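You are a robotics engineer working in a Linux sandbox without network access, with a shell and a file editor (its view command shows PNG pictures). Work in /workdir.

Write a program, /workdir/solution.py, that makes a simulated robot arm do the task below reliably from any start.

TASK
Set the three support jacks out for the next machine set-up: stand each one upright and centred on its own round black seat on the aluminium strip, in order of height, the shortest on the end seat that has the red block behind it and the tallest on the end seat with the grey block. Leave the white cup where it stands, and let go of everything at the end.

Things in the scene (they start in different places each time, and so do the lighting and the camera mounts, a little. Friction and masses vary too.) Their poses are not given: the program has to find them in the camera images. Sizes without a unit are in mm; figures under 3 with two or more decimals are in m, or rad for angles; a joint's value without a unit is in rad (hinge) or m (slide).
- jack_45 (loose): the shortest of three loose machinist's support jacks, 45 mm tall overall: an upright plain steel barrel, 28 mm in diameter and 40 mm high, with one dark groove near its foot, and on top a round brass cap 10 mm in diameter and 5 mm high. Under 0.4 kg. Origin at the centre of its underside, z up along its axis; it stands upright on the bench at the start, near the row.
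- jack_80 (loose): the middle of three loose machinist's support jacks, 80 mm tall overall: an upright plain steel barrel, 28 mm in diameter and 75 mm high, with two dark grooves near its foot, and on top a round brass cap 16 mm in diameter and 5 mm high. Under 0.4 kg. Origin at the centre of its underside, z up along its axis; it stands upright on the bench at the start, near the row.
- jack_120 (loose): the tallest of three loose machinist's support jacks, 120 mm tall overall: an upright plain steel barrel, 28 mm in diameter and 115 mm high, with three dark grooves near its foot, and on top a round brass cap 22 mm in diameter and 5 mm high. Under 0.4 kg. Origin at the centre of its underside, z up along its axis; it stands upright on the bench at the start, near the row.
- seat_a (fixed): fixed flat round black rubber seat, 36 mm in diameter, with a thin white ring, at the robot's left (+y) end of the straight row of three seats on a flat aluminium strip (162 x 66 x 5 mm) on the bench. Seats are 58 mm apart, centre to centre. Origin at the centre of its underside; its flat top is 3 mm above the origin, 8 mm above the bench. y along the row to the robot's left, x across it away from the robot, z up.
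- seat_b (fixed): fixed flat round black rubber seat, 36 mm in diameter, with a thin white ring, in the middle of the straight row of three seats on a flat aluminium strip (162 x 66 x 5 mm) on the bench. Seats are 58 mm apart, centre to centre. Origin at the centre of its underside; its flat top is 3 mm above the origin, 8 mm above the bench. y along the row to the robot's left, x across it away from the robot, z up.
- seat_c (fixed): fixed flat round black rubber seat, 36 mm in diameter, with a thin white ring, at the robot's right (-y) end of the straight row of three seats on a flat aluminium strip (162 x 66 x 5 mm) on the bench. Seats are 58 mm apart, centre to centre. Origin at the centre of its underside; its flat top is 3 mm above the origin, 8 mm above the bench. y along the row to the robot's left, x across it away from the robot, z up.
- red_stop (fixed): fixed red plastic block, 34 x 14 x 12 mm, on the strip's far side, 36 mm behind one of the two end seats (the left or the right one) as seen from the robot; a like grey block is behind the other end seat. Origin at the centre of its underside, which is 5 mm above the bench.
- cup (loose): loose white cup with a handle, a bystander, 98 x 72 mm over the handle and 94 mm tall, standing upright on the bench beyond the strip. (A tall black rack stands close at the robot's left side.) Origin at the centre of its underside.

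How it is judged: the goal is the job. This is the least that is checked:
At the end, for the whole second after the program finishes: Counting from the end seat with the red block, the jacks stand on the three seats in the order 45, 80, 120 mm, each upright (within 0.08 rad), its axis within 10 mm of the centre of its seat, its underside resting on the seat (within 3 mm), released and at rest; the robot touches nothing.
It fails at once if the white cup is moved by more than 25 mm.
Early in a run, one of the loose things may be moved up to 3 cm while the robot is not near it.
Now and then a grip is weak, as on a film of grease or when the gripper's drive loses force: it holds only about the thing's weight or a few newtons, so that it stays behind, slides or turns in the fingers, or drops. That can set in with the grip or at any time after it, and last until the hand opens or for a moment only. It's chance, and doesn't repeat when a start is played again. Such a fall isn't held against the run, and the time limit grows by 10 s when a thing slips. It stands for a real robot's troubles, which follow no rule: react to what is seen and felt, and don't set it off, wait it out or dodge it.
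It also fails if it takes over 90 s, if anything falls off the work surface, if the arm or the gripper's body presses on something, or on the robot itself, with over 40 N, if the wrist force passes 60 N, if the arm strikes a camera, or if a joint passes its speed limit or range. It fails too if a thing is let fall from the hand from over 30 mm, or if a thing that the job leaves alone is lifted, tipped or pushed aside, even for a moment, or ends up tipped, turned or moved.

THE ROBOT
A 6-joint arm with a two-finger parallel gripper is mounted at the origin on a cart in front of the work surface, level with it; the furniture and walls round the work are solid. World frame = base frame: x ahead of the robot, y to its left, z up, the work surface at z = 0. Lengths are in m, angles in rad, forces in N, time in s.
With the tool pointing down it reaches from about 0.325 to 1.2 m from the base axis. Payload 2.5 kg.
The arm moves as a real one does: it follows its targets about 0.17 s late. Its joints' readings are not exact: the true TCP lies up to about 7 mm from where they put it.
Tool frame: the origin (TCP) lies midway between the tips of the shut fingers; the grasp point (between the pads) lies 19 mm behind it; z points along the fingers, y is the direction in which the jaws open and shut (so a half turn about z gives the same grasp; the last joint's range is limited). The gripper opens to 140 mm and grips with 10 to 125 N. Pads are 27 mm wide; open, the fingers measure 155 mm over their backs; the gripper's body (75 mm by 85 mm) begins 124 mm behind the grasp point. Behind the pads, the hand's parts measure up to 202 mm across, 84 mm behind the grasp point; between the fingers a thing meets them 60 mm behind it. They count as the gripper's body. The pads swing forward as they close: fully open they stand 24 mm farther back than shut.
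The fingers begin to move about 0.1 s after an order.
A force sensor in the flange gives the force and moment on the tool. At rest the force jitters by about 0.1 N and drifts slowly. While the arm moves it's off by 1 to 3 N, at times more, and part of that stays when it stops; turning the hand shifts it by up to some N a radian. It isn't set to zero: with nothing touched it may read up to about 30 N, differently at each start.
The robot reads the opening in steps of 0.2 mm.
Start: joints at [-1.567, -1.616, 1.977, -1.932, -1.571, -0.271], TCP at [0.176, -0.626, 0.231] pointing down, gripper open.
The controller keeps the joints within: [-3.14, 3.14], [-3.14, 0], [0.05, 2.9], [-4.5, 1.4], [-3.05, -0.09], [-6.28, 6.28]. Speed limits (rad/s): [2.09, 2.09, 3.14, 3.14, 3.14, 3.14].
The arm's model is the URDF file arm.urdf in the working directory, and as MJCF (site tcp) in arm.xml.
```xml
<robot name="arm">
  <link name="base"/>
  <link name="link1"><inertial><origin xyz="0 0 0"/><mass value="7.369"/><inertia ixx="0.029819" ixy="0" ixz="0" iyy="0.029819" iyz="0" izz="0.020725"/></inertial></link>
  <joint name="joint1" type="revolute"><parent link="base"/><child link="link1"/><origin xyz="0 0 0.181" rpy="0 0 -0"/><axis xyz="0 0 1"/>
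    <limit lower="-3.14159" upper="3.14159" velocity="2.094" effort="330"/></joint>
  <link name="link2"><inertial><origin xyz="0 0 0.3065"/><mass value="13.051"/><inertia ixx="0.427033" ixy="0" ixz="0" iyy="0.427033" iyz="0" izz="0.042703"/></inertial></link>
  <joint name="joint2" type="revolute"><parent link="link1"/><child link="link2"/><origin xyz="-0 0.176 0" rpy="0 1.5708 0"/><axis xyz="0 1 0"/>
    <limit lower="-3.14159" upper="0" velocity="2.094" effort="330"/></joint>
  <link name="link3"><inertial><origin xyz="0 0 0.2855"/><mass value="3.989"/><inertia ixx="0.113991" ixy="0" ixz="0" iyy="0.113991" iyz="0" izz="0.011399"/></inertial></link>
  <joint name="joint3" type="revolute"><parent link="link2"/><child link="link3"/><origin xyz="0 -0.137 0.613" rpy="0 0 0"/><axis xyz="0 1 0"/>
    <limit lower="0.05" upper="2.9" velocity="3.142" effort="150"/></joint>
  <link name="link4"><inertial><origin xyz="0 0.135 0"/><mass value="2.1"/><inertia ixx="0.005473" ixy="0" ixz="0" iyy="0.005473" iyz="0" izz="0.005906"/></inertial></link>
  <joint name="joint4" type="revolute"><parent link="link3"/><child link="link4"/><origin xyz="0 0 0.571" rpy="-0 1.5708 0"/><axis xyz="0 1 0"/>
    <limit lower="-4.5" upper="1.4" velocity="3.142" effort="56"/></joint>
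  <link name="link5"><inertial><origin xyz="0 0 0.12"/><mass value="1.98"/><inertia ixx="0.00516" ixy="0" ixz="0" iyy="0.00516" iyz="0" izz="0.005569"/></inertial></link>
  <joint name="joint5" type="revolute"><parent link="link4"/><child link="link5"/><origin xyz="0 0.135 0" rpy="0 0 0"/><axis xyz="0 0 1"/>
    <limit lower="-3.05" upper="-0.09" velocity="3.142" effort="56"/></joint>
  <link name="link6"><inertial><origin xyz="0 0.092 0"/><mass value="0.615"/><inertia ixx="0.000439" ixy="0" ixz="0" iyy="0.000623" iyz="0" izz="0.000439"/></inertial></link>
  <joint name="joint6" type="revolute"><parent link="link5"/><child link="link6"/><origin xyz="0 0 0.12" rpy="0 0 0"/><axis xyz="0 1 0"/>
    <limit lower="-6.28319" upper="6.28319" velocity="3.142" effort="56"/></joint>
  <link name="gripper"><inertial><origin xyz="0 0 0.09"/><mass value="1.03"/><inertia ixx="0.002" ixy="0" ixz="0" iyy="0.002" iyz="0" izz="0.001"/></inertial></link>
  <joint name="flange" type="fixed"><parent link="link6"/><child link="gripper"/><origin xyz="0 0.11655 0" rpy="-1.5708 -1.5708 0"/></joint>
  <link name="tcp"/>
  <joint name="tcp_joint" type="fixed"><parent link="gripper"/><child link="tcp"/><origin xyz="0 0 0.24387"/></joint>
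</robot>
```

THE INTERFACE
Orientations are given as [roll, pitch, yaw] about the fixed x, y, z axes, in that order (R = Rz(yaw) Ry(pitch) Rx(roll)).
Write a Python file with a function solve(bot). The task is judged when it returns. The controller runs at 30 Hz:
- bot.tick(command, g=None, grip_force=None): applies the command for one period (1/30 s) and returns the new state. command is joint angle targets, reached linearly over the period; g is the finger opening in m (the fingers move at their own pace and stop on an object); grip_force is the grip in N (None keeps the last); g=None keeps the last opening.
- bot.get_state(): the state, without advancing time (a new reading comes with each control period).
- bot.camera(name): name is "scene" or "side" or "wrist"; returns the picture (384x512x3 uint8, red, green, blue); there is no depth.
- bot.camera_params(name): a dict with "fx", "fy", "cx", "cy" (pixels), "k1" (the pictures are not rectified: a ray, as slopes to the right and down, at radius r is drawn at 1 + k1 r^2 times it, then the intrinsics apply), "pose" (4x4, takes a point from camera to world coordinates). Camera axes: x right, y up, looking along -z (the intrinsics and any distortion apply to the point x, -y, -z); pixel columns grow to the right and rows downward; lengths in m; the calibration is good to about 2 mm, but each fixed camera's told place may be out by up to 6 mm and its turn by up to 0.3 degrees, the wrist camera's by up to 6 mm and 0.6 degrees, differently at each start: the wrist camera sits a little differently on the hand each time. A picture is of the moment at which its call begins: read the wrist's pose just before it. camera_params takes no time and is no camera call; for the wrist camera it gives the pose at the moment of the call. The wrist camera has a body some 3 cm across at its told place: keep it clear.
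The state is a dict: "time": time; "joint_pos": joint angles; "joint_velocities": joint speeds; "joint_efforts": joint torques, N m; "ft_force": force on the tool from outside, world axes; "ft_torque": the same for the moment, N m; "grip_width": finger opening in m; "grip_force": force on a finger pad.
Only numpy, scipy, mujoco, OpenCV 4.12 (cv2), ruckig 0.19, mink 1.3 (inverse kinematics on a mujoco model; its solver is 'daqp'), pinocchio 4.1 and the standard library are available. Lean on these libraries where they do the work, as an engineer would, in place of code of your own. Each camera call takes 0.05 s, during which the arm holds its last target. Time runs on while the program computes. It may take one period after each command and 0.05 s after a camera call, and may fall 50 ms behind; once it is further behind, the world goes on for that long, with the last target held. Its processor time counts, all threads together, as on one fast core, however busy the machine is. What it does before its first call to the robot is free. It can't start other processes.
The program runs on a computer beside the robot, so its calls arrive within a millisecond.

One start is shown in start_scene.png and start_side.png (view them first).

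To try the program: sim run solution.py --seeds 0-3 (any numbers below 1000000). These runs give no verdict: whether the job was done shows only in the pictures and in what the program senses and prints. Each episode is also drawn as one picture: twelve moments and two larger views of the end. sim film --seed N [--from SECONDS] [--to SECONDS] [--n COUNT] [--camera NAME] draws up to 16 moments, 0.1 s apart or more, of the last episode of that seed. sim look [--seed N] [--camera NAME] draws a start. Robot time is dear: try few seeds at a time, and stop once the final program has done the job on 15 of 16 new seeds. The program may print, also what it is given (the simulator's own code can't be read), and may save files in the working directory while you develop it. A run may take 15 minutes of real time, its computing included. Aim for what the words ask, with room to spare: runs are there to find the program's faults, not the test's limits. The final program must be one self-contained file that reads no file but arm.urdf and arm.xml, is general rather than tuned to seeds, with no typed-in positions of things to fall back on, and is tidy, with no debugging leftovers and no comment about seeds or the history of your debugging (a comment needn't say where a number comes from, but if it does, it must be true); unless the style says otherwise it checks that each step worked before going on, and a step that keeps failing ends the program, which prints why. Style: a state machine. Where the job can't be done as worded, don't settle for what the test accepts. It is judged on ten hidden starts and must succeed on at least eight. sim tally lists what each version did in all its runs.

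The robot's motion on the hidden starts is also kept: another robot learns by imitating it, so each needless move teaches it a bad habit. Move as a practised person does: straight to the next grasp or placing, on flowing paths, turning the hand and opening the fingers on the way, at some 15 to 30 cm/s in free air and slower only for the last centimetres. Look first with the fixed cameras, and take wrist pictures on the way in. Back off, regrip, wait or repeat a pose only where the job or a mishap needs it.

```bash
cd /workdir; ls -la; cat arm.xml; sim --help; nproc
```

View /workdir/start_scene.png

View /workdir/start_side.png

```text
total 468
drwxr-xr-x  3 agent agent   4096 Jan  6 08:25 .
drwxr-xr-x 23 root  root    4096 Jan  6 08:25 ..
-rw-r--r--  1 agent agent   2862 Jan  1  1970 arm.urdf
-rw-r--r--  1 agent agent   1916 Jan  1  1970 arm.xml
drwxr-xr-x  2 agent agent   4096 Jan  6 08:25 pics
-rw-r--r--  1 agent agent 187057 Jan  1  1970 start_scene.png
-rw-r--r--  1 agent agent 268496 Jan  1  1970 start_side.png
<mujoco model="arm">
  <compiler angle="radian" eulerseq="XYZ"/>
  <worldbody>
    <body name="link1" pos="0 0 0.181" euler="0 0 -0">
      <joint name="joint1" axis="0 0 1" range="-3.14159 3.14159" armature="7.39"/>
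      <inertial pos="0 0 0" mass="7.369" fullinertia="0.029819 0.029819 0.020725 0 0 0"/>
      <body name="link2" pos="-0 0.176 0" euler="0 1.5708 0">
        <joint name="joint2" axis="0 1 0" range="-3.14159 0" armature="7.4"/>
        <inertial pos="0 0 0.3065" mass="13.051" fullinertia="0.427033 0.427033 0.042703 0 0 0"/>
        <body name="link3" pos="0 -0.137 0.613" euler="0 0 0">
          <joint name="joint3" axis="0 1 0" range="0.05 2.9" armature="2.78"/>
          <inertial pos="0 0 0.2855" mass="3.989" fullinertia="0.113991 0.113991 0.011399 0 0 0"/>
          <body name="link4" pos="0 0 0.571" euler="-0 1.5708 0">
            <joint name="joint4" axis="0 1 0" range="-4.5 1.4" armature="0.849"/>
            <inertial pos="0 0.135 0" mass="2.1" fullinertia="0.005473 0.005473 0.005906 0 0 0"/>
            <body name="link5" pos="0 0.135 0" euler="0 0 0">
              <joint name="joint5" axis="0 0 1" range="-3.05 -0.09" armature="0.84"/>
              <inertial pos="0 0 0.12" mass="1.98" fullinertia="0.00516 0.00516 0.005569 0 0 0"/>
              <body name="link6" pos="0 0 0.12" euler="0 0 0">
                <joint name="joint6" axis="0 1 0" range="-6.28319 6.28319" armature="0.833"/>
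                <inertial pos="0 0.092 0" mass="0.615" fullinertia="0.000439 0.000623 0.000439 0 0 0"/>
                <body name="gripper" pos="0 0.11655 0" euler="-1.5708 -1.5708 0">
                  <inertial pos="0 0 0.090" mass="1.03" diaginertia="0.002 0.002 0.001"/>
                  <site name="tcp" pos="0 0 0.24387"/>
                </body>
              </body>
            </body>
          </body>
        </body>
      </body>
    </body>
  </worldbody>
</mujoco>usage: sim [-h] {run,look,film,tally} ...

positional arguments:
  {run,look,film,tally}

options:
  -h, --help            show this help message and exit
4
```

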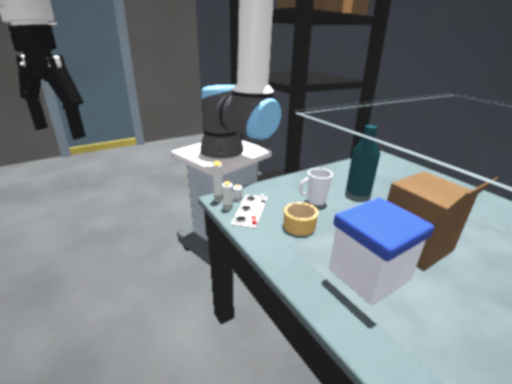

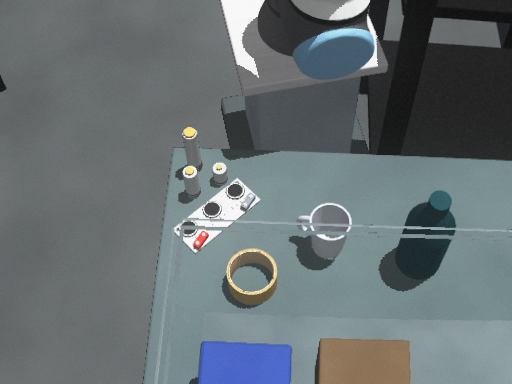

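```bash
cd /workdir; sim run -h; sim look -h; sim film -h; for s in 1 2 3 4 5 6; do sim look --seed $s; done; ls pics
```

```text
usage: sim run [-h] [--seeds SEEDS] [--film] program

positional arguments:
  program

options:
  -h, --help     show this help message and exit
  --seeds SEEDS
  --film
usage: sim look [-h] [--seed SEED] [--camera CAMERA]

options:
  -h, --help       show this help message and exit
  --seed SEED
  --camera CAMERA
usage: sim film [-h] [--seed SEED] [--from START] [--to STOP] [--n N]
                [--camera CAMERA]

options:
  -h, --help       show this help message and exit
  --seed SEED
  --from START
  --to STOP
  --n N
  --camera CAMERA
picture: /workdir/pics/look_1.png
picture: /workdir/pics/look_2.png
picture: /workdir/pics/look_3.png
picture: /workdir/pics/look_4.png
picture: /workdir/pics/look_5.png
picture: /workdir/pics/look_6.png
look_1.png
look_2.png
look_3.png
look_4.png
look_5.png
look_6.png
```

```bash
cd /workdir; python -c "
import cv2,numpy as np
ims=[cv2.imread(f'pics/look_{i}.png') for i in range(1,7)]
print(ims[0].shape)
"
cat > cap.py <<'E'
import numpy as np, pickle, time
def solve(bot):
    d={'s':bot.get_state()}
    for n in ['scene','side','wrist']:
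        d[n+'_p']=bot.camera_params(n); d[n]=bot.camera(n)
        print(n,d[n+'_p'])
    print(d['s'])
    pickle.dump(d,open('data/cap_%d.pkl'%(time.time()*1000),'wb'))
E
mkdir -p data; sim run cap.py --seeds 0-1; ls data
```

View /workdir/pics/look_1.png

```text
(384, 512, 3)
seed 0: ran (1.45 s)
  peaks (forces smoothed over 0.04 s; joint_speed as a share of its limit): {'wrist_N': 0.02, 'joint_speed': 0.0}
  printed:
    scene {'fx': 291.17337829125455, 'fy': 291.17337829125455, 'cx': 260.770456606177, 'cy': 189.96106393781247, 'k1': -0.06056397215630927, 'pose': array([[ 0.75498309, -0.26991196,  0.59761866,  0.92121802],
           [ 0.65532992,  0.34295619, -0.6729961 , -0.77347704],
           [-0.02330732,  0.89973807,  0.4358075 ,  0.4158357 ],
           [ 0.        ,  0.        ,  0.        ,  1.        ]])}
    side {'fx': 740.0795050372781, 'fy': 740.0795050372781, 'cx': 265.3389667791781, 'cy': 184.32351012241708, 'k1': -0.3206942970249907, 'pose': array([[ 0.14181869, -0.85934279,  0.49134247,  1.05877856],
           [ 0.98986857,  0.12657443, -0.06433606, -0.28225321],
           [-0.00690466,  0.49548853,  0.86858704,  1.17859384],
           [ 0.        ,  0.        ,  0.        ,  1.        ]])}
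    wrist {'fx': 338.8866596057585, 'fy': 338.8866596057585, 'cx': 258.35097972435153, 'cy': 183.20536964294104, 'k1': -0.02196786835821056, 'pose': array([[-9.62473726e-01,  2.64982641e-01,  5.85536296e-02,
             2.20640356e-01],
           [-2.71373154e-01, -9.39026293e-01, -2.11154522e-01,
            -6.91213145e-01],
           [-9.68885071e-04, -2.19120562e-01,  9.75697310e-01,
             4.55400352e-01],
           [ 0.00000000e+00,  0.00000000e+00,  0.00000000e+00,
             1.00000000e+00]])}
    {'time': 0.0, 'joint_pos': array([-1.56701308, -1.61630709,  1.97742489, -1.931895  , -1.57080021,
           -0.27103392]), 'joint_velocities': array([ 7.16826664e-04, -1.38433009e-04, -8.51538630e-04, -3.36813598e-04,
            2.12916191e-05,  3.18832633e-05]), 'joint_efforts': array([ 6.32272533e-03, -4.05667453e+01, -4.45392573e+01, -4.24174622e+00,
           -3.98707437e-03,  3.07613631e-03]), 'ft_force': array([  7.02105407,  13.36542374, -22.37885232]), 'ft_torque': array([ 0.4484823 , -0.02485472,  0.12633826]), 'grip_force': 0.0, 'grip_width': 0.13992}
seed 1: ran (1.45 s)
  peaks (forces smoothed over 0.04 s; joint_speed as a share of its limit): {'wrist_N': 0.02, 'joint_speed': 0.0}
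  printed:
    scene {'fx': 291.17337829125455, 'fy': 291.17337829125455, 'cx': 260.770456606177, 'cy': 189.96106393781247, 'k1': -0.06056397215630927, 'pose': array([[ 0.76607201, -0.29375561,  0.57170037,  0.93738912],
           [ 0.64275315,  0.348129  , -0.68240353, -0.7550922 ],
           [ 0.00143439,  0.89023246,  0.45550423,  0.41850484],
           [ 0.        ,  0.        ,  0.        ,  1.        ]])}
    side {'fx': 740.0795050372781, 'fy': 740.0795050372781, 'cx': 265.3389667791781, 'cy': 184.32351012241708, 'k1': -0.3206942970249907, 'pose': array([[ 0.11886566, -0.8645207 ,  0.48833894,  1.07636086],
           [ 0.9928908 ,  0.10657927, -0.05299727, -0.27726161],
           [-0.00622957,  0.4911668 ,  0.87104327,  1.2017964 ],
           [ 0.        ,  0.        ,  0.        ,  1.        ]])}
    wrist {'fx': 338.8866596057585, 'fy': 338.8866596057585, 'cx': 258.35097972435153, 'cy': 183.20536964294104, 'k1': -0.02196786835821056, 'pose': array([[-9.62473726e-01,  2.64982641e-01,  5.85536296e-02,
             2.20638696e-01],
           [-2.71373154e-01, -9.39026293e-01, -2.11154522e-01,
            -6.91213330e-01],
           [-9.68885071e-04, -2.19120562e-01,  9.75697310e-01,
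             4.55403899e-01],
           [ 0.00000000e+00,  0.00000000e+00,  0.00000000e+00,
             1.00000000e+00]])}
    {'time': 0.0, 'joint_pos': array([-1.56699725, -1.61629258,  1.97740281, -1.93191076, -1.57079574,
           -0.27099204]), 'joint_velocities': array([ 1.83261500e-04,  2.37693219e-04, -7.37738379e-04, -4.78017051e-05,
            1.50603692e-03,  7.05119970e-04]), 'joint_efforts': array([ 7.97227379e-03, -4.05767201e+01, -4.45354925e+01, -4.24061656e+00,
            4.41865745e-03,  7.11707889e-03]), 'ft_force': array([  1.95468178, -12.83365379,  -5.77317211]), 'ft_torque': array([ 0.03227625, -0.00896921,  0.03773412]), 'grip_force': 0.0, 'grip_width': 0.13992}
2 run
cap_1799223976038.pkl
cap_1799223976608.pkl
```

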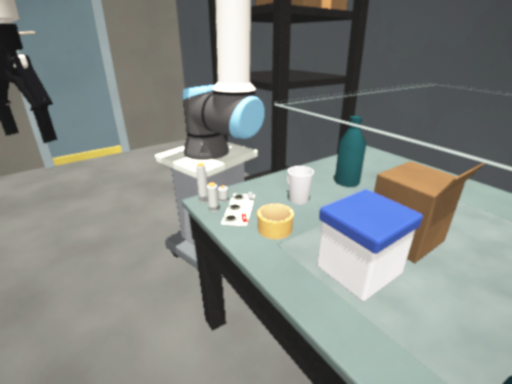

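```bash
cd /workdir; mkdir -p looks; for s in 1 2 3 4 5 6 7 8 9 10 11 12; do sim look --seed $s >/dev/null; cp pics/look_$s.png looks/scene_$s.png;  sim look --seed $s --camera side; done; ls pics
```

```text
picture: /workdir/pics/look_8.png
picture: /workdir/pics/look_10.png
picture: /workdir/pics/look_12.png
picture: /workdir/pics/look_14.png
picture: /workdir/pics/look_16.png
picture: /workdir/pics/look_18.png
picture: /workdir/pics/look_20.png
picture: /workdir/pics/look_22.png
picture: /workdir/pics/look_24.png
picture: /workdir/pics/look_26.png
picture: /workdir/pics/look_28.png
picture: /workdir/pics/look_30.png
look_1.png
look_10.png
look_11.png
look_12.png
look_13.png
look_14.png
look_15.png
look_16.png
look_17.png
look_18.png
look_19.png
look_2.png
look_20.png
look_21.png
look_22.png
look_23.png
look_24.png
look_25.png
look_26.png
look_27.png
look_28.png
look_29.png
look_3.png
look_30.png
look_4.png
look_5.png
look_6.png
look_7.png
look_8.png
look_9.png
```

```bash
cd /workdir; rm -r looks; python -c "
import cv2,numpy as np
ims=[cv2.resize(cv2.imread(f'pics/look_{6+2*s}.png')[80:320,110:400],None,fx=1.6,fy=1.6,interpolation=cv2.INTER_CUBIC) for s in range(1,13)]
cv2.imwrite('m_side.png',np.vstack([np.hstack(ims[i*4:i*4+4]) for i in range(3)]))
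ims=[cv2.resize(cv2.imread(f'pics/look_{5+2*s}.png')[130:270,160:345],None,fx=2.5,fy=2.5,interpolation=cv2.INTER_CUBIC) for s in range(1,13)]
cv2.imwrite('m_scene.png',np.vstack([np.hstack(ims[i*4:i*4+4]) for i in range(3)]))
"
```

View /workdir/m_side.png

View /workdir/m_scene.png

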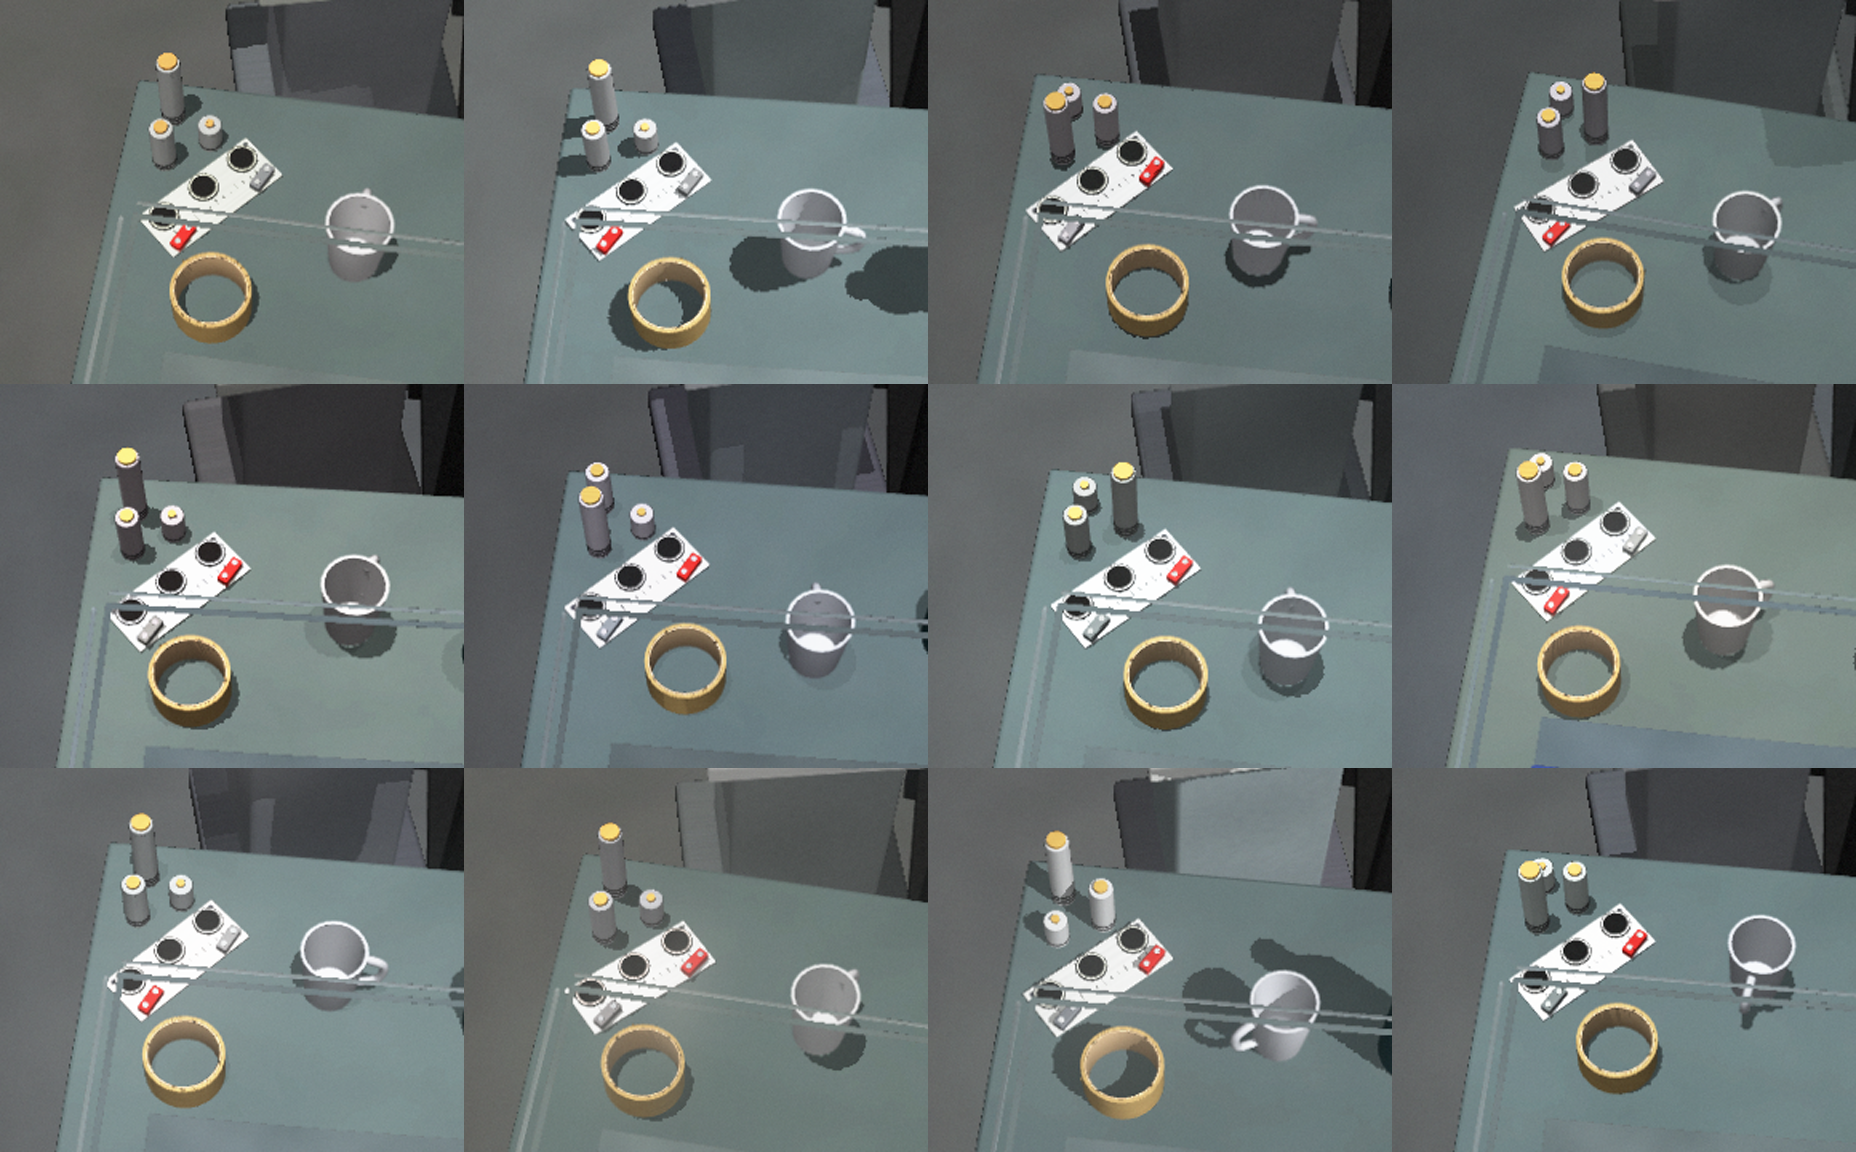

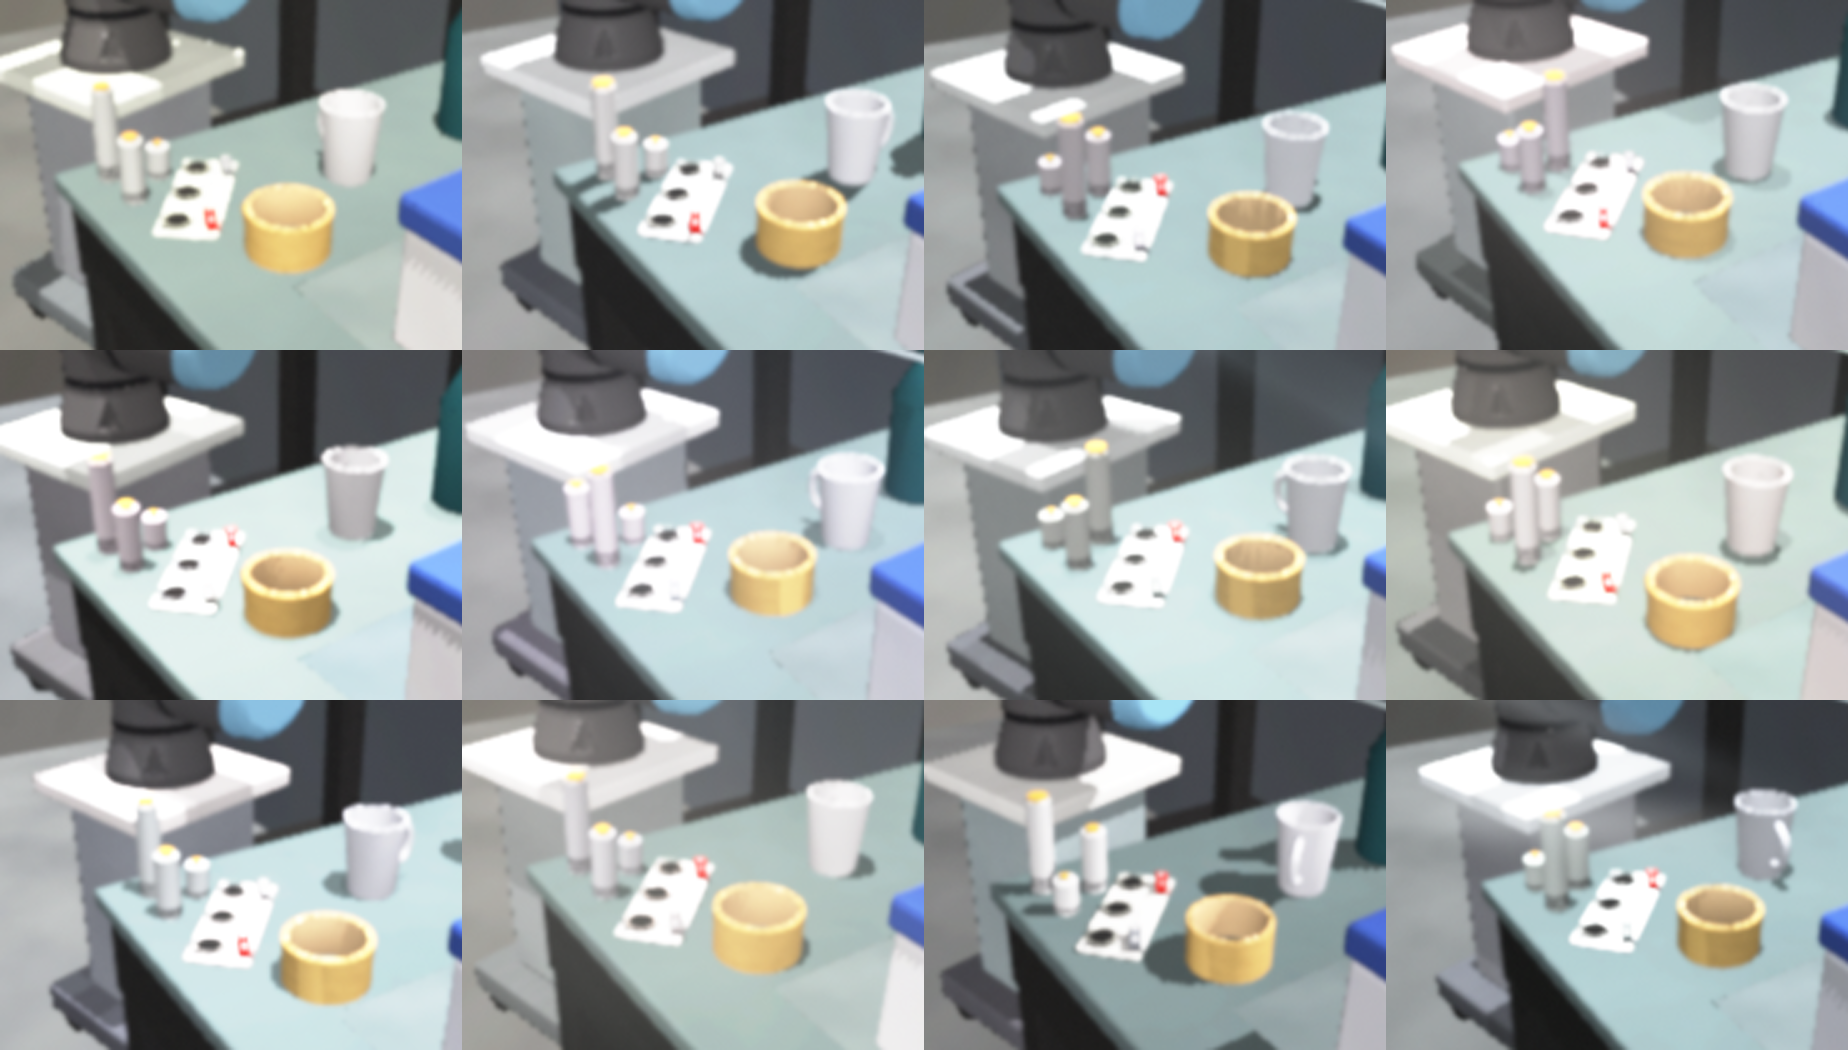

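```bash
cd /workdir; cat > geo.py <<'E'
import numpy as np, pickle, glob, cv2
def ray(p,u,v):
    d=np.array([(u-p['cx'])/p['fx'],(v-p['cy'])/p['fy']]); x=d.copy()
    for _ in range(30): x=d/(1+p['k1']*x@x)
    r=p['pose'][:3,:3]@np.array([x[0],-x[1],-1]); return p['pose'][:3,3],r/np.linalg.norm(r)
def tri(*rs):
    A=sum(np.eye(3)-np.outer(d,d) for o,d in rs); b=sum((np.eye(3)-np.outer(d,d))@o for o,d in rs)
    x=np.linalg.solve(A,b); return x,[np.linalg.norm(np.cross(x-o,d)) for o,d in rs]
def onz(p,u,v,z):
    o,d=ray(p,u,v); return o+d*(z-o[2])/d[2]
E
python -c "
from geo import *
d=pickle.load(open(sorted(glob.glob('data/cap*'))[0],'rb'))
cv2.imwrite('a.png',np.hstack([cv2.resize(d[n][...,::-1],None,fx=2,fy=2,interpolation=cv2.INTER_CUBIC) for n in ['scene','side']]))
cv2.imwrite('b.png',d['wrist'][...,::-1])
"
```

View /workdir/a.png

View /workdir/b.png

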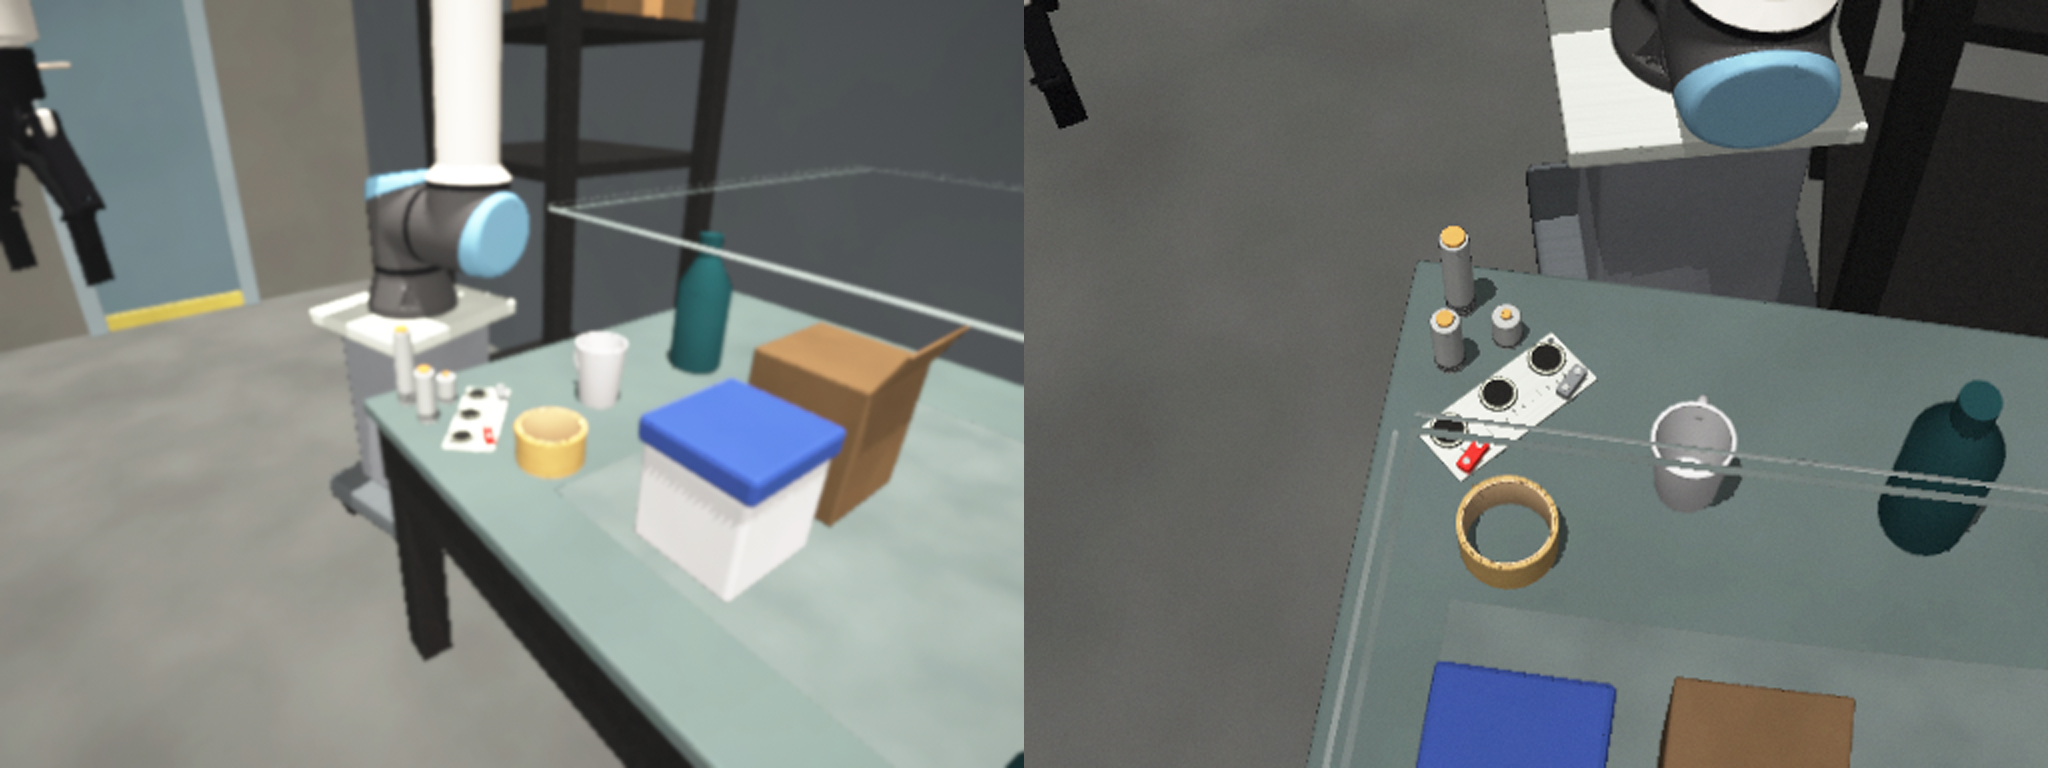

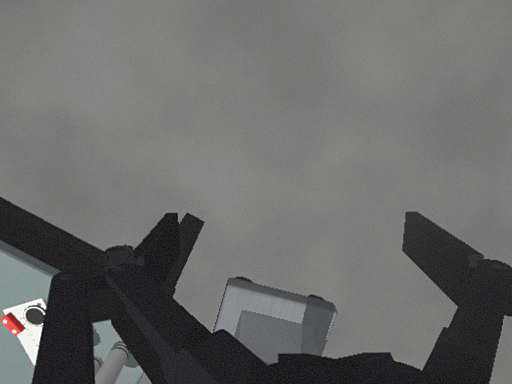

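```bash
cd /workdir; python -c "
from geo import *
np.set_printoptions(precision=4,suppress=True)
d=pickle.load(open(sorted(glob.glob('data/cap*'))[0],'rb'))
S,D=d['scene_p'],d['side_p']
def T(n,a,b): print(n,*tri(ray(S,a[0]/2-.25,a[1]/2-.25),ray(D,(b[0]-1024)/2-.25,b[1]/2-.25)))
T('pane',(552,208),(1400,415))
T('120',(401,329),(1453,236));T('80',(424,369),(1444,318));T('45',(446,374),(1506,314))
T('sa',(477,394),(1546,357));T('sb',(469,413),(1498,393));T('sc',(461,436),(1448,430))
T('corner',(365,402),(1418,261));T('tape',(551,421),(1507,523));T('cup',(601,342),(1693,439));T('bottle',(712,235),(1980,400))
T('blue',(640,418),(1437,663))
for u,v in [(2047,492),(1328,767)]: print(onz(D,(u-1024)/2,v/2,0.3))
for u,v in [(2047,340),(1308,767),(1450,602)]: print(onz(D,(u-1024)/2,v/2,0.))
import mujoco
m=mujoco.MjModel.from_xml_path('arm.xml');dd=mujoco.MjData(m);dd.qpos[:]=d['s']['joint_pos'];mujoco.mj_kinematics(m,dd)
M=np.eye(4);M[:3,:3]=dd.site_xmat[0].reshape(3,3);M[:3,3]=dd.site_xpos[0];print(M);print(np.linalg.inv(M)@d['wrist_p']['pose'])
"
```

```text
pane [ 0.61   -0.3293  0.3212] [np.float64(0.004877849453571818), np.float64(0.004877849453571761)]
120 [ 0.3201 -0.2846  0.1125] [np.float64(0.0014254920847282053), np.float64(0.0014254920847281778)]
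80 [ 0.3821 -0.3003  0.0754] [np.float64(0.0014593284489818423), np.float64(0.0014593284489820653)]
45 [ 0.3629 -0.244   0.0402] [np.float64(0.0012143325019511896), np.float64(0.0012143325019510433)]
sa [ 0.3918 -0.2107  0.0034] [np.float64(0.0012827735913029646), np.float64(0.0012827735913030476)]
sb [ 0.424  -0.2594  0.0039] [np.float64(0.0005692561724240309), np.float64(0.0005692561724240666)]
sc [ 0.4567 -0.3083  0.0032] [np.float64(0.0010811185738661831), np.float64(0.0010811185738664247)]
corner [ 0.2616 -0.3218 -0.0095] [np.float64(0.0023591708751860246), np.float64(0.0023591708751862363)]
tape [ 0.5742 -0.2657  0.0515] [np.float64(0.0006132366678063394), np.float64(0.0006132366678062406)]
cup [ 0.5359 -0.1026  0.0922] [np.float64(0.0004916769476342635), np.float64(0.0004916769476341493)]
bottle [0.592  0.1064 0.2165] [np.float64(0.0004096635983629974), np.float64(0.0004096635983630731)]
blue [ 0.7235 -0.3306  0.1432] [np.float64(0.00058687924215615), np.float64(0.0005868792421562715)]
[0.7101 0.1049 0.3   ]
[ 0.8376 -0.3972  0.3   ]
[0.4296 0.2776 0.    ]
[ 0.7566 -0.454   0.    ]
[ 0.6214 -0.3214  0.    ]
[[ 0.2713 -0.9625 -0.      0.1764]
 [-0.9625 -0.2713  0.     -0.6256]
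 [-0.      0.     -1.      0.2312]
 [ 0.      0.      0.      1.    ]]
[[ 0.      0.9757  0.2191  0.0751]
 [ 1.     -0.0002  0.0009 -0.0248]
 [ 0.001   0.2191 -0.9757 -0.2242]
 [ 0.      0.      0.      1.    ]]
```

```bash
cd /workdir; cat > ex1.py <<'E'
import numpy as np, pickle, time, mujoco, mink
m=mujoco.MjModel.from_xml_path('arm.xml'); cfg=mink.Configuration(m)
task=mink.FrameTask('tcp','site',1.,1.)
def Rd(a): c,s=np.cos(a),np.sin(a); return np.array([[c,s,0],[s,-c,0],[0,0,-1.]])
def ik(p):
    task.set_target(mink.SE3.from_rotation_and_translation(mink.SO3.from_matrix(Rd(p[3])),p[:3]))
    for _ in range(3): cfg.integrate_inplace(mink.solve_ik(cfg,[task],1.,'daqp',1e-9),1.)
    return cfg.q.copy()
def solve(bot):
    s=bot.get_state(); cfg.update(s['joint_pos']); T=cfg.get_transform_frame_to_world('tcp','site').as_matrix()
    cur=np.r_[T[:3,3],np.arctan2(T[1,0],T[0,0])]; L=[];P=[]
    def snap(names,tag):
        for n in names: P.append(dict(tag=tag,n=n,s=bot.get_state(),p=bot.camera_params(n),im=bot.camera(n)))
    def go(p,T,g=None,every=0):
        nonlocal cur
        n=int(T*30);p=np.array(p)
        for i in range(1,n+1):
            u=i/n;u=u**3*(10-15*u+6*u*u);c=cur+(p-cur)*u
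            t0=time.process_time();q=ik(c);dt=time.process_time()-t0
            L.append((c,q,bot.tick(q,g),dt))
            if every and i%every==0: snap(['wrist'],'mv')
        cur=p
    snap(['side','scene','wrist'],'start')
    go([.36,-.28,.19,-.98],2.4,None,12); go(cur,.4); snap(['side','scene','wrist'],'h1')
    for g in (.1,.055,.028,0.):
        go(cur,.8,g); snap(['wrist','scene'],'g')
    go([.42,-.26,.15,-.98],1,.055); go(cur,.4); snap(['side','scene','wrist'],'h2')
    go([.38,-.28,.15,-.2],1,.055); go(cur,.4); snap(['side','scene','wrist'],'h3')
    pickle.dump((L,P),open('data/ex1_%d.pkl'%(time.time()*1000),'wb'))
E
sim run ex1.py --seeds 2-4; ls data pics | grep -v look
```

```text
seed 2: stopped at 1.37 s: the arm or the gripper's body pressed on something with over 40 N (arm upper on shelf_1_c0) (1.37 s)
  peaks (forces smoothed over 0.04 s; joint_speed as a share of its limit): {'wrist_N': 8.66, 'joint_speed': 0.14}
seed 3: stopped at 1.37 s: the arm or the gripper's body pressed on something with over 40 N (arm upper on shelf_1_c0) (1.37 s)
  peaks (forces smoothed over 0.04 s; joint_speed as a share of its limit): {'wrist_N': 8.55, 'joint_speed': 0.14}
seed 4: stopped at 1.37 s: the arm or the gripper's body pressed on something with over 40 N (arm upper on shelf_1_c0) (1.37 s)
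  peaks (forces smoothed over 0.04 s; joint_speed as a share of its limit): {'wrist_N': 8.63, 'joint_speed': 0.14}
seed 2 drawn, picture: /workdir/pics/film_5_2.png
seed 3 drawn, picture: /workdir/pics/film_5_3.png
seed 4 drawn, picture: /workdir/pics/film_5_4.png
3 run
data:
cap_1799223976038.pkl
cap_1799223976608.pkl

pics:
film_5_2.png
film_5_3.png
film_5_4.png
```

View /workdir/pics/film_5_2.png

View /workdir/start_scene.png

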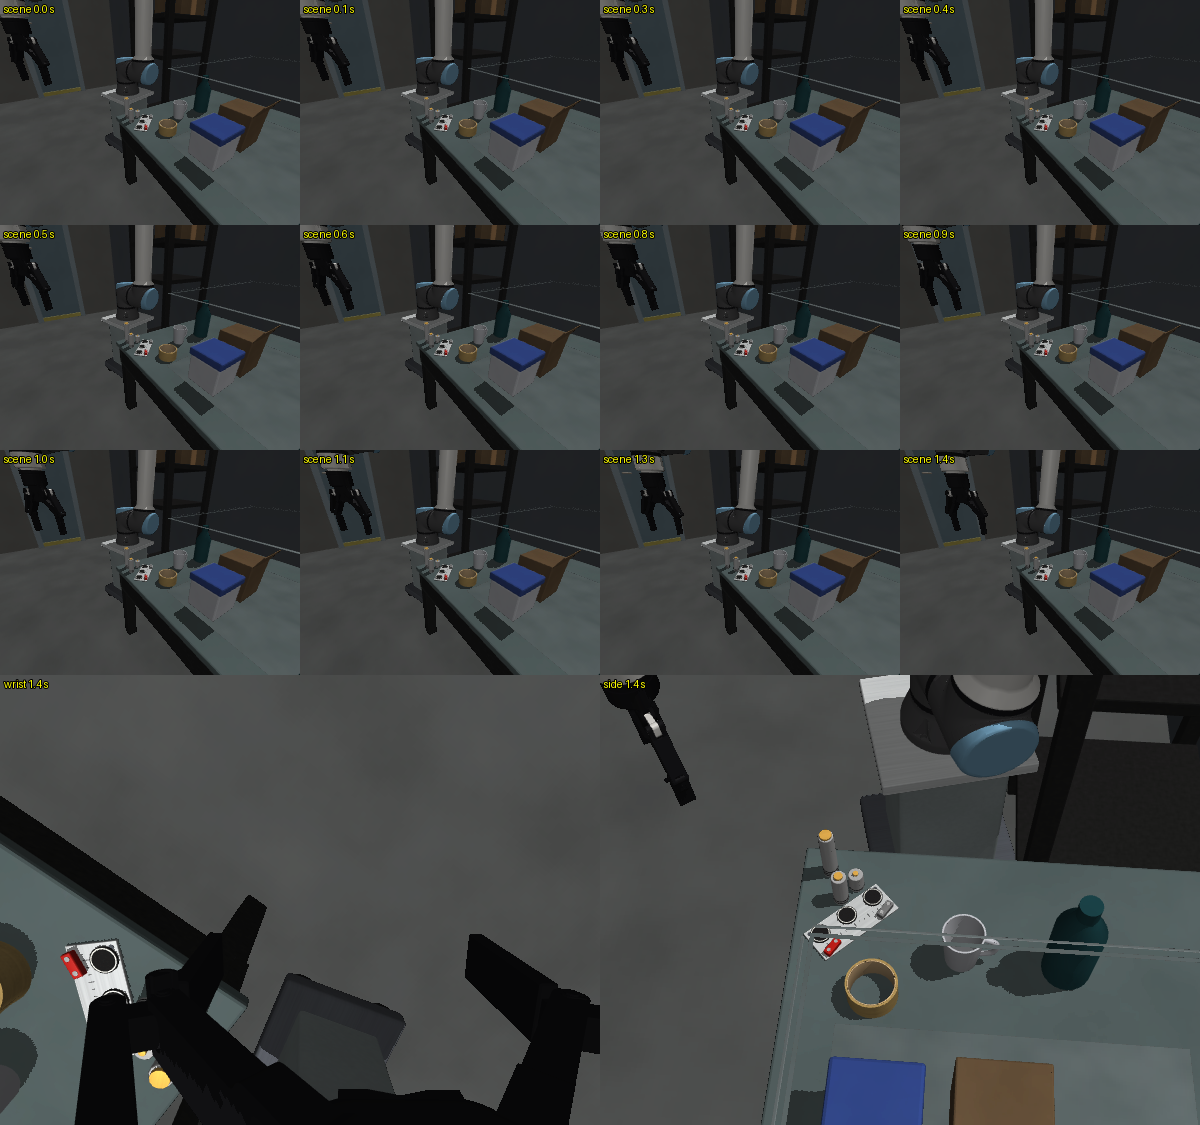

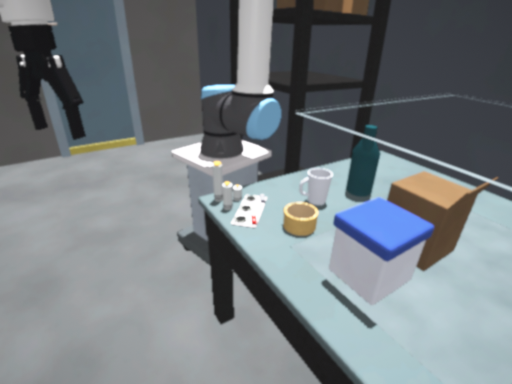

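```bash
cd /workdir; cat > t.py <<'E'
from geo import *
import ex1, mujoco
np.set_printoptions(precision=3,suppress=True)
q=np.array([-1.567, -1.616, 1.977, -1.932, -1.571, -0.271]);ex1.cfg.update(q)
a=np.array([.176,-.626,.231,-1.296]);b=np.array([.36,-.28,.19,-.98])
def show(p):
    for _ in range(3): q=ex1.ik(p)
    d=ex1.cfg.data; print(p,q,'sh',d.xpos[2],'elbow',d.xpos[2]+d.xmat[2].reshape(3,3)@[0,0,.613])
for t in np.arange(0,2.4,.1):
    u=t/2.4;u=u**3*(10-15*u+6*u*u);print(round(t,1),end=' ');show(a+(b-a)*u)
for p in [(.32,-.285,.09),(.32,-.285,.02),(.36,-.244,.02),(.39,-.21,.03),(.39,-.21,.13),(.457,-.308,.1)]: show(np.r_[p,-1])
d=pickle.load(open(sorted(glob.glob('data/cap*'))[0],'rb'))
f=lambda im:(255*(im[...,::-1]/255.)**.45).astype(np.uint8)
cv2.imwrite('a.png',np.hstack([cv2.resize(f(d['scene'])[:256,160:416],None,fx=4,fy=4,interpolation=cv2.INTER_CUBIC),cv2.resize(f(d['side'])[:256,256:],None,fx=4,fy=4,interpolation=cv2.INTER_CUBIC)]))
E
python t.py; sim film --seed 2 --camera foo
```

View /workdir/a.png

```text
0.0 [ 0.176 -0.626  0.231 -1.296] [-1.568 -1.616  1.977 -1.932 -1.571 -0.272] sh [0.176 0.001 0.181] elbow [0.176 0.028 0.793]
0.1 [ 0.176 -0.626  0.231 -1.296] [-1.567 -1.616  1.978 -1.932 -1.571 -0.272] sh [0.176 0.001 0.181] elbow [0.176 0.028 0.793]
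0.2 [ 0.177 -0.624  0.231 -1.294] [-1.566 -1.618  1.98  -1.933 -1.571 -0.272] sh [0.176 0.001 0.181] elbow [0.176 0.03  0.793]
0.3 [ 0.179 -0.62   0.23  -1.291] [-1.563 -1.623  1.985 -1.933 -1.571 -0.272] sh [0.176 0.001 0.181] elbow [0.176 0.033 0.793]
0.4 [ 0.183 -0.614  0.23  -1.285] [-1.557 -1.632  1.995 -1.934 -1.571 -0.272] sh [0.176 0.002 0.181] elbow [0.175 0.04  0.793]
0.5 [ 0.188 -0.604  0.228 -1.276] [-1.548 -1.645  2.01  -1.935 -1.571 -0.272] sh [0.176 0.004 0.181] elbow [0.175 0.05  0.792]
0.6 [ 0.195 -0.59   0.227 -1.263] [-1.535 -1.663  2.029 -1.937 -1.571 -0.272] sh [0.176 0.006 0.181] elbow [0.174 0.063 0.791]
0.7 [ 0.204 -0.573  0.225 -1.248] [-1.519 -1.685  2.052 -1.938 -1.571 -0.271] sh [0.176 0.009 0.181] elbow [0.172 0.079 0.79 ]
0.8 [ 0.215 -0.553  0.222 -1.23 ] [-1.498 -1.711  2.078 -1.938 -1.571 -0.269] sh [0.176 0.013 0.181] elbow [0.169 0.098 0.788]
0.9 [ 0.227 -0.531  0.22  -1.209] [-1.473 -1.739  2.107 -1.938 -1.571 -0.264] sh [0.175 0.017 0.181] elbow [0.165 0.119 0.785]
1.0 [ 0.24  -0.506  0.217 -1.186] [-1.444 -1.769  2.136 -1.938 -1.571 -0.258] sh [0.175 0.022 0.181] elbow [0.159 0.142 0.782]
1.1 [ 0.254 -0.48   0.214 -1.163] [-1.411 -1.8    2.165 -1.936 -1.571 -0.248] sh [0.174 0.028 0.181] elbow [0.152 0.165 0.778]
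1.2 [ 0.268 -0.453  0.21  -1.138] [-1.373 -1.83   2.193 -1.934 -1.571 -0.235] sh [0.173 0.035 0.181] elbow [0.142 0.189 0.774]
1.3 [ 0.282 -0.426  0.207 -1.113] [-1.333 -1.858  2.218 -1.931 -1.571 -0.22 ] sh [0.171 0.041 0.181] elbow [0.13  0.21  0.769]
1.4 [ 0.296 -0.4    0.204 -1.09 ] [-1.29  -1.884  2.241 -1.928 -1.571 -0.201] sh [0.169 0.049 0.181] elbow [0.117 0.23  0.764]
1.5 [ 0.309 -0.375  0.201 -1.067] [-1.247 -1.905  2.26  -1.925 -1.571 -0.18 ] sh [0.167 0.056 0.181] elbow [0.103 0.247 0.76 ]
1.6 [ 0.321 -0.353  0.199 -1.046] [-1.205 -1.923  2.276 -1.924 -1.571 -0.159] sh [0.164 0.063 0.181] elbow [0.089 0.261 0.756]
1.7 [ 0.332 -0.333  0.196 -1.028] [-1.166 -1.937  2.289 -1.923 -1.571 -0.138] sh [0.162 0.069 0.181] elbow [0.075 0.271 0.753]
1.8 [ 0.341 -0.316  0.194 -1.013] [-1.131 -1.947  2.298 -1.922 -1.571 -0.118] sh [0.159 0.075 0.181] elbow [0.063 0.279 0.751]
1.9 [ 0.348 -0.302  0.193 -1.   ] [-1.102 -1.954  2.305 -1.922 -1.571 -0.102] sh [0.157 0.08  0.181] elbow [0.054 0.284 0.75 ]
2.0 [ 0.353 -0.292  0.191 -0.991] [-1.08  -1.958  2.31  -1.922 -1.571 -0.089] sh [0.155 0.083 0.181] elbow [0.046 0.287 0.749]
2.1 [ 0.357 -0.286  0.191 -0.985] [-1.065 -1.961  2.313 -1.923 -1.571 -0.08 ] sh [0.154 0.085 0.181] elbow [0.041 0.289 0.748]
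2.2 [ 0.359 -0.282  0.19  -0.982] [-1.056 -1.962  2.315 -1.923 -1.571 -0.075] sh [0.153 0.087 0.181] elbow [0.038 0.29  0.748]
2.3 [ 0.36 -0.28  0.19 -0.98] [-1.053 -1.963  2.315 -1.923 -1.571 -0.073] sh [0.153 0.087 0.181] elbow [0.037 0.291 0.747]
[ 0.32  -0.285  0.09  -1.   ] [-1.146 -1.921  2.487 -2.137 -1.571 -0.146] sh [0.16  0.073 0.181] elbow [0.074 0.264 0.757]
[ 0.32  -0.285  0.02  -1.   ] [-1.146 -1.798  2.569 -2.342 -1.571 -0.146] sh [0.16  0.073 0.181] elbow [0.103 0.198 0.778]
[ 0.36  -0.244  0.02  -1.   ] [-1.007 -1.783  2.559 -2.347 -1.571 -0.007] sh [0.149 0.094 0.181] elbow [0.08  0.203 0.78 ]
[ 0.39 -0.21  0.03 -1.  ] [-0.898 -1.785  2.536 -2.322 -1.571  0.102] sh [0.138 0.11  0.181] elbow [0.057 0.211 0.78 ]
[ 0.39 -0.21  0.13 -1.  ] [-0.898 -1.937  2.416 -2.049 -1.571  0.102] sh [0.138 0.11  0.181] elbow [0.001 0.281 0.753]
[ 0.457 -0.308  0.1   -1.   ] [-0.914 -1.673  2.29  -2.188 -1.571  0.086] sh [0.139 0.107 0.181] elbow [0.101 0.157 0.791]
refused: cameras: scene, side, wrist
```

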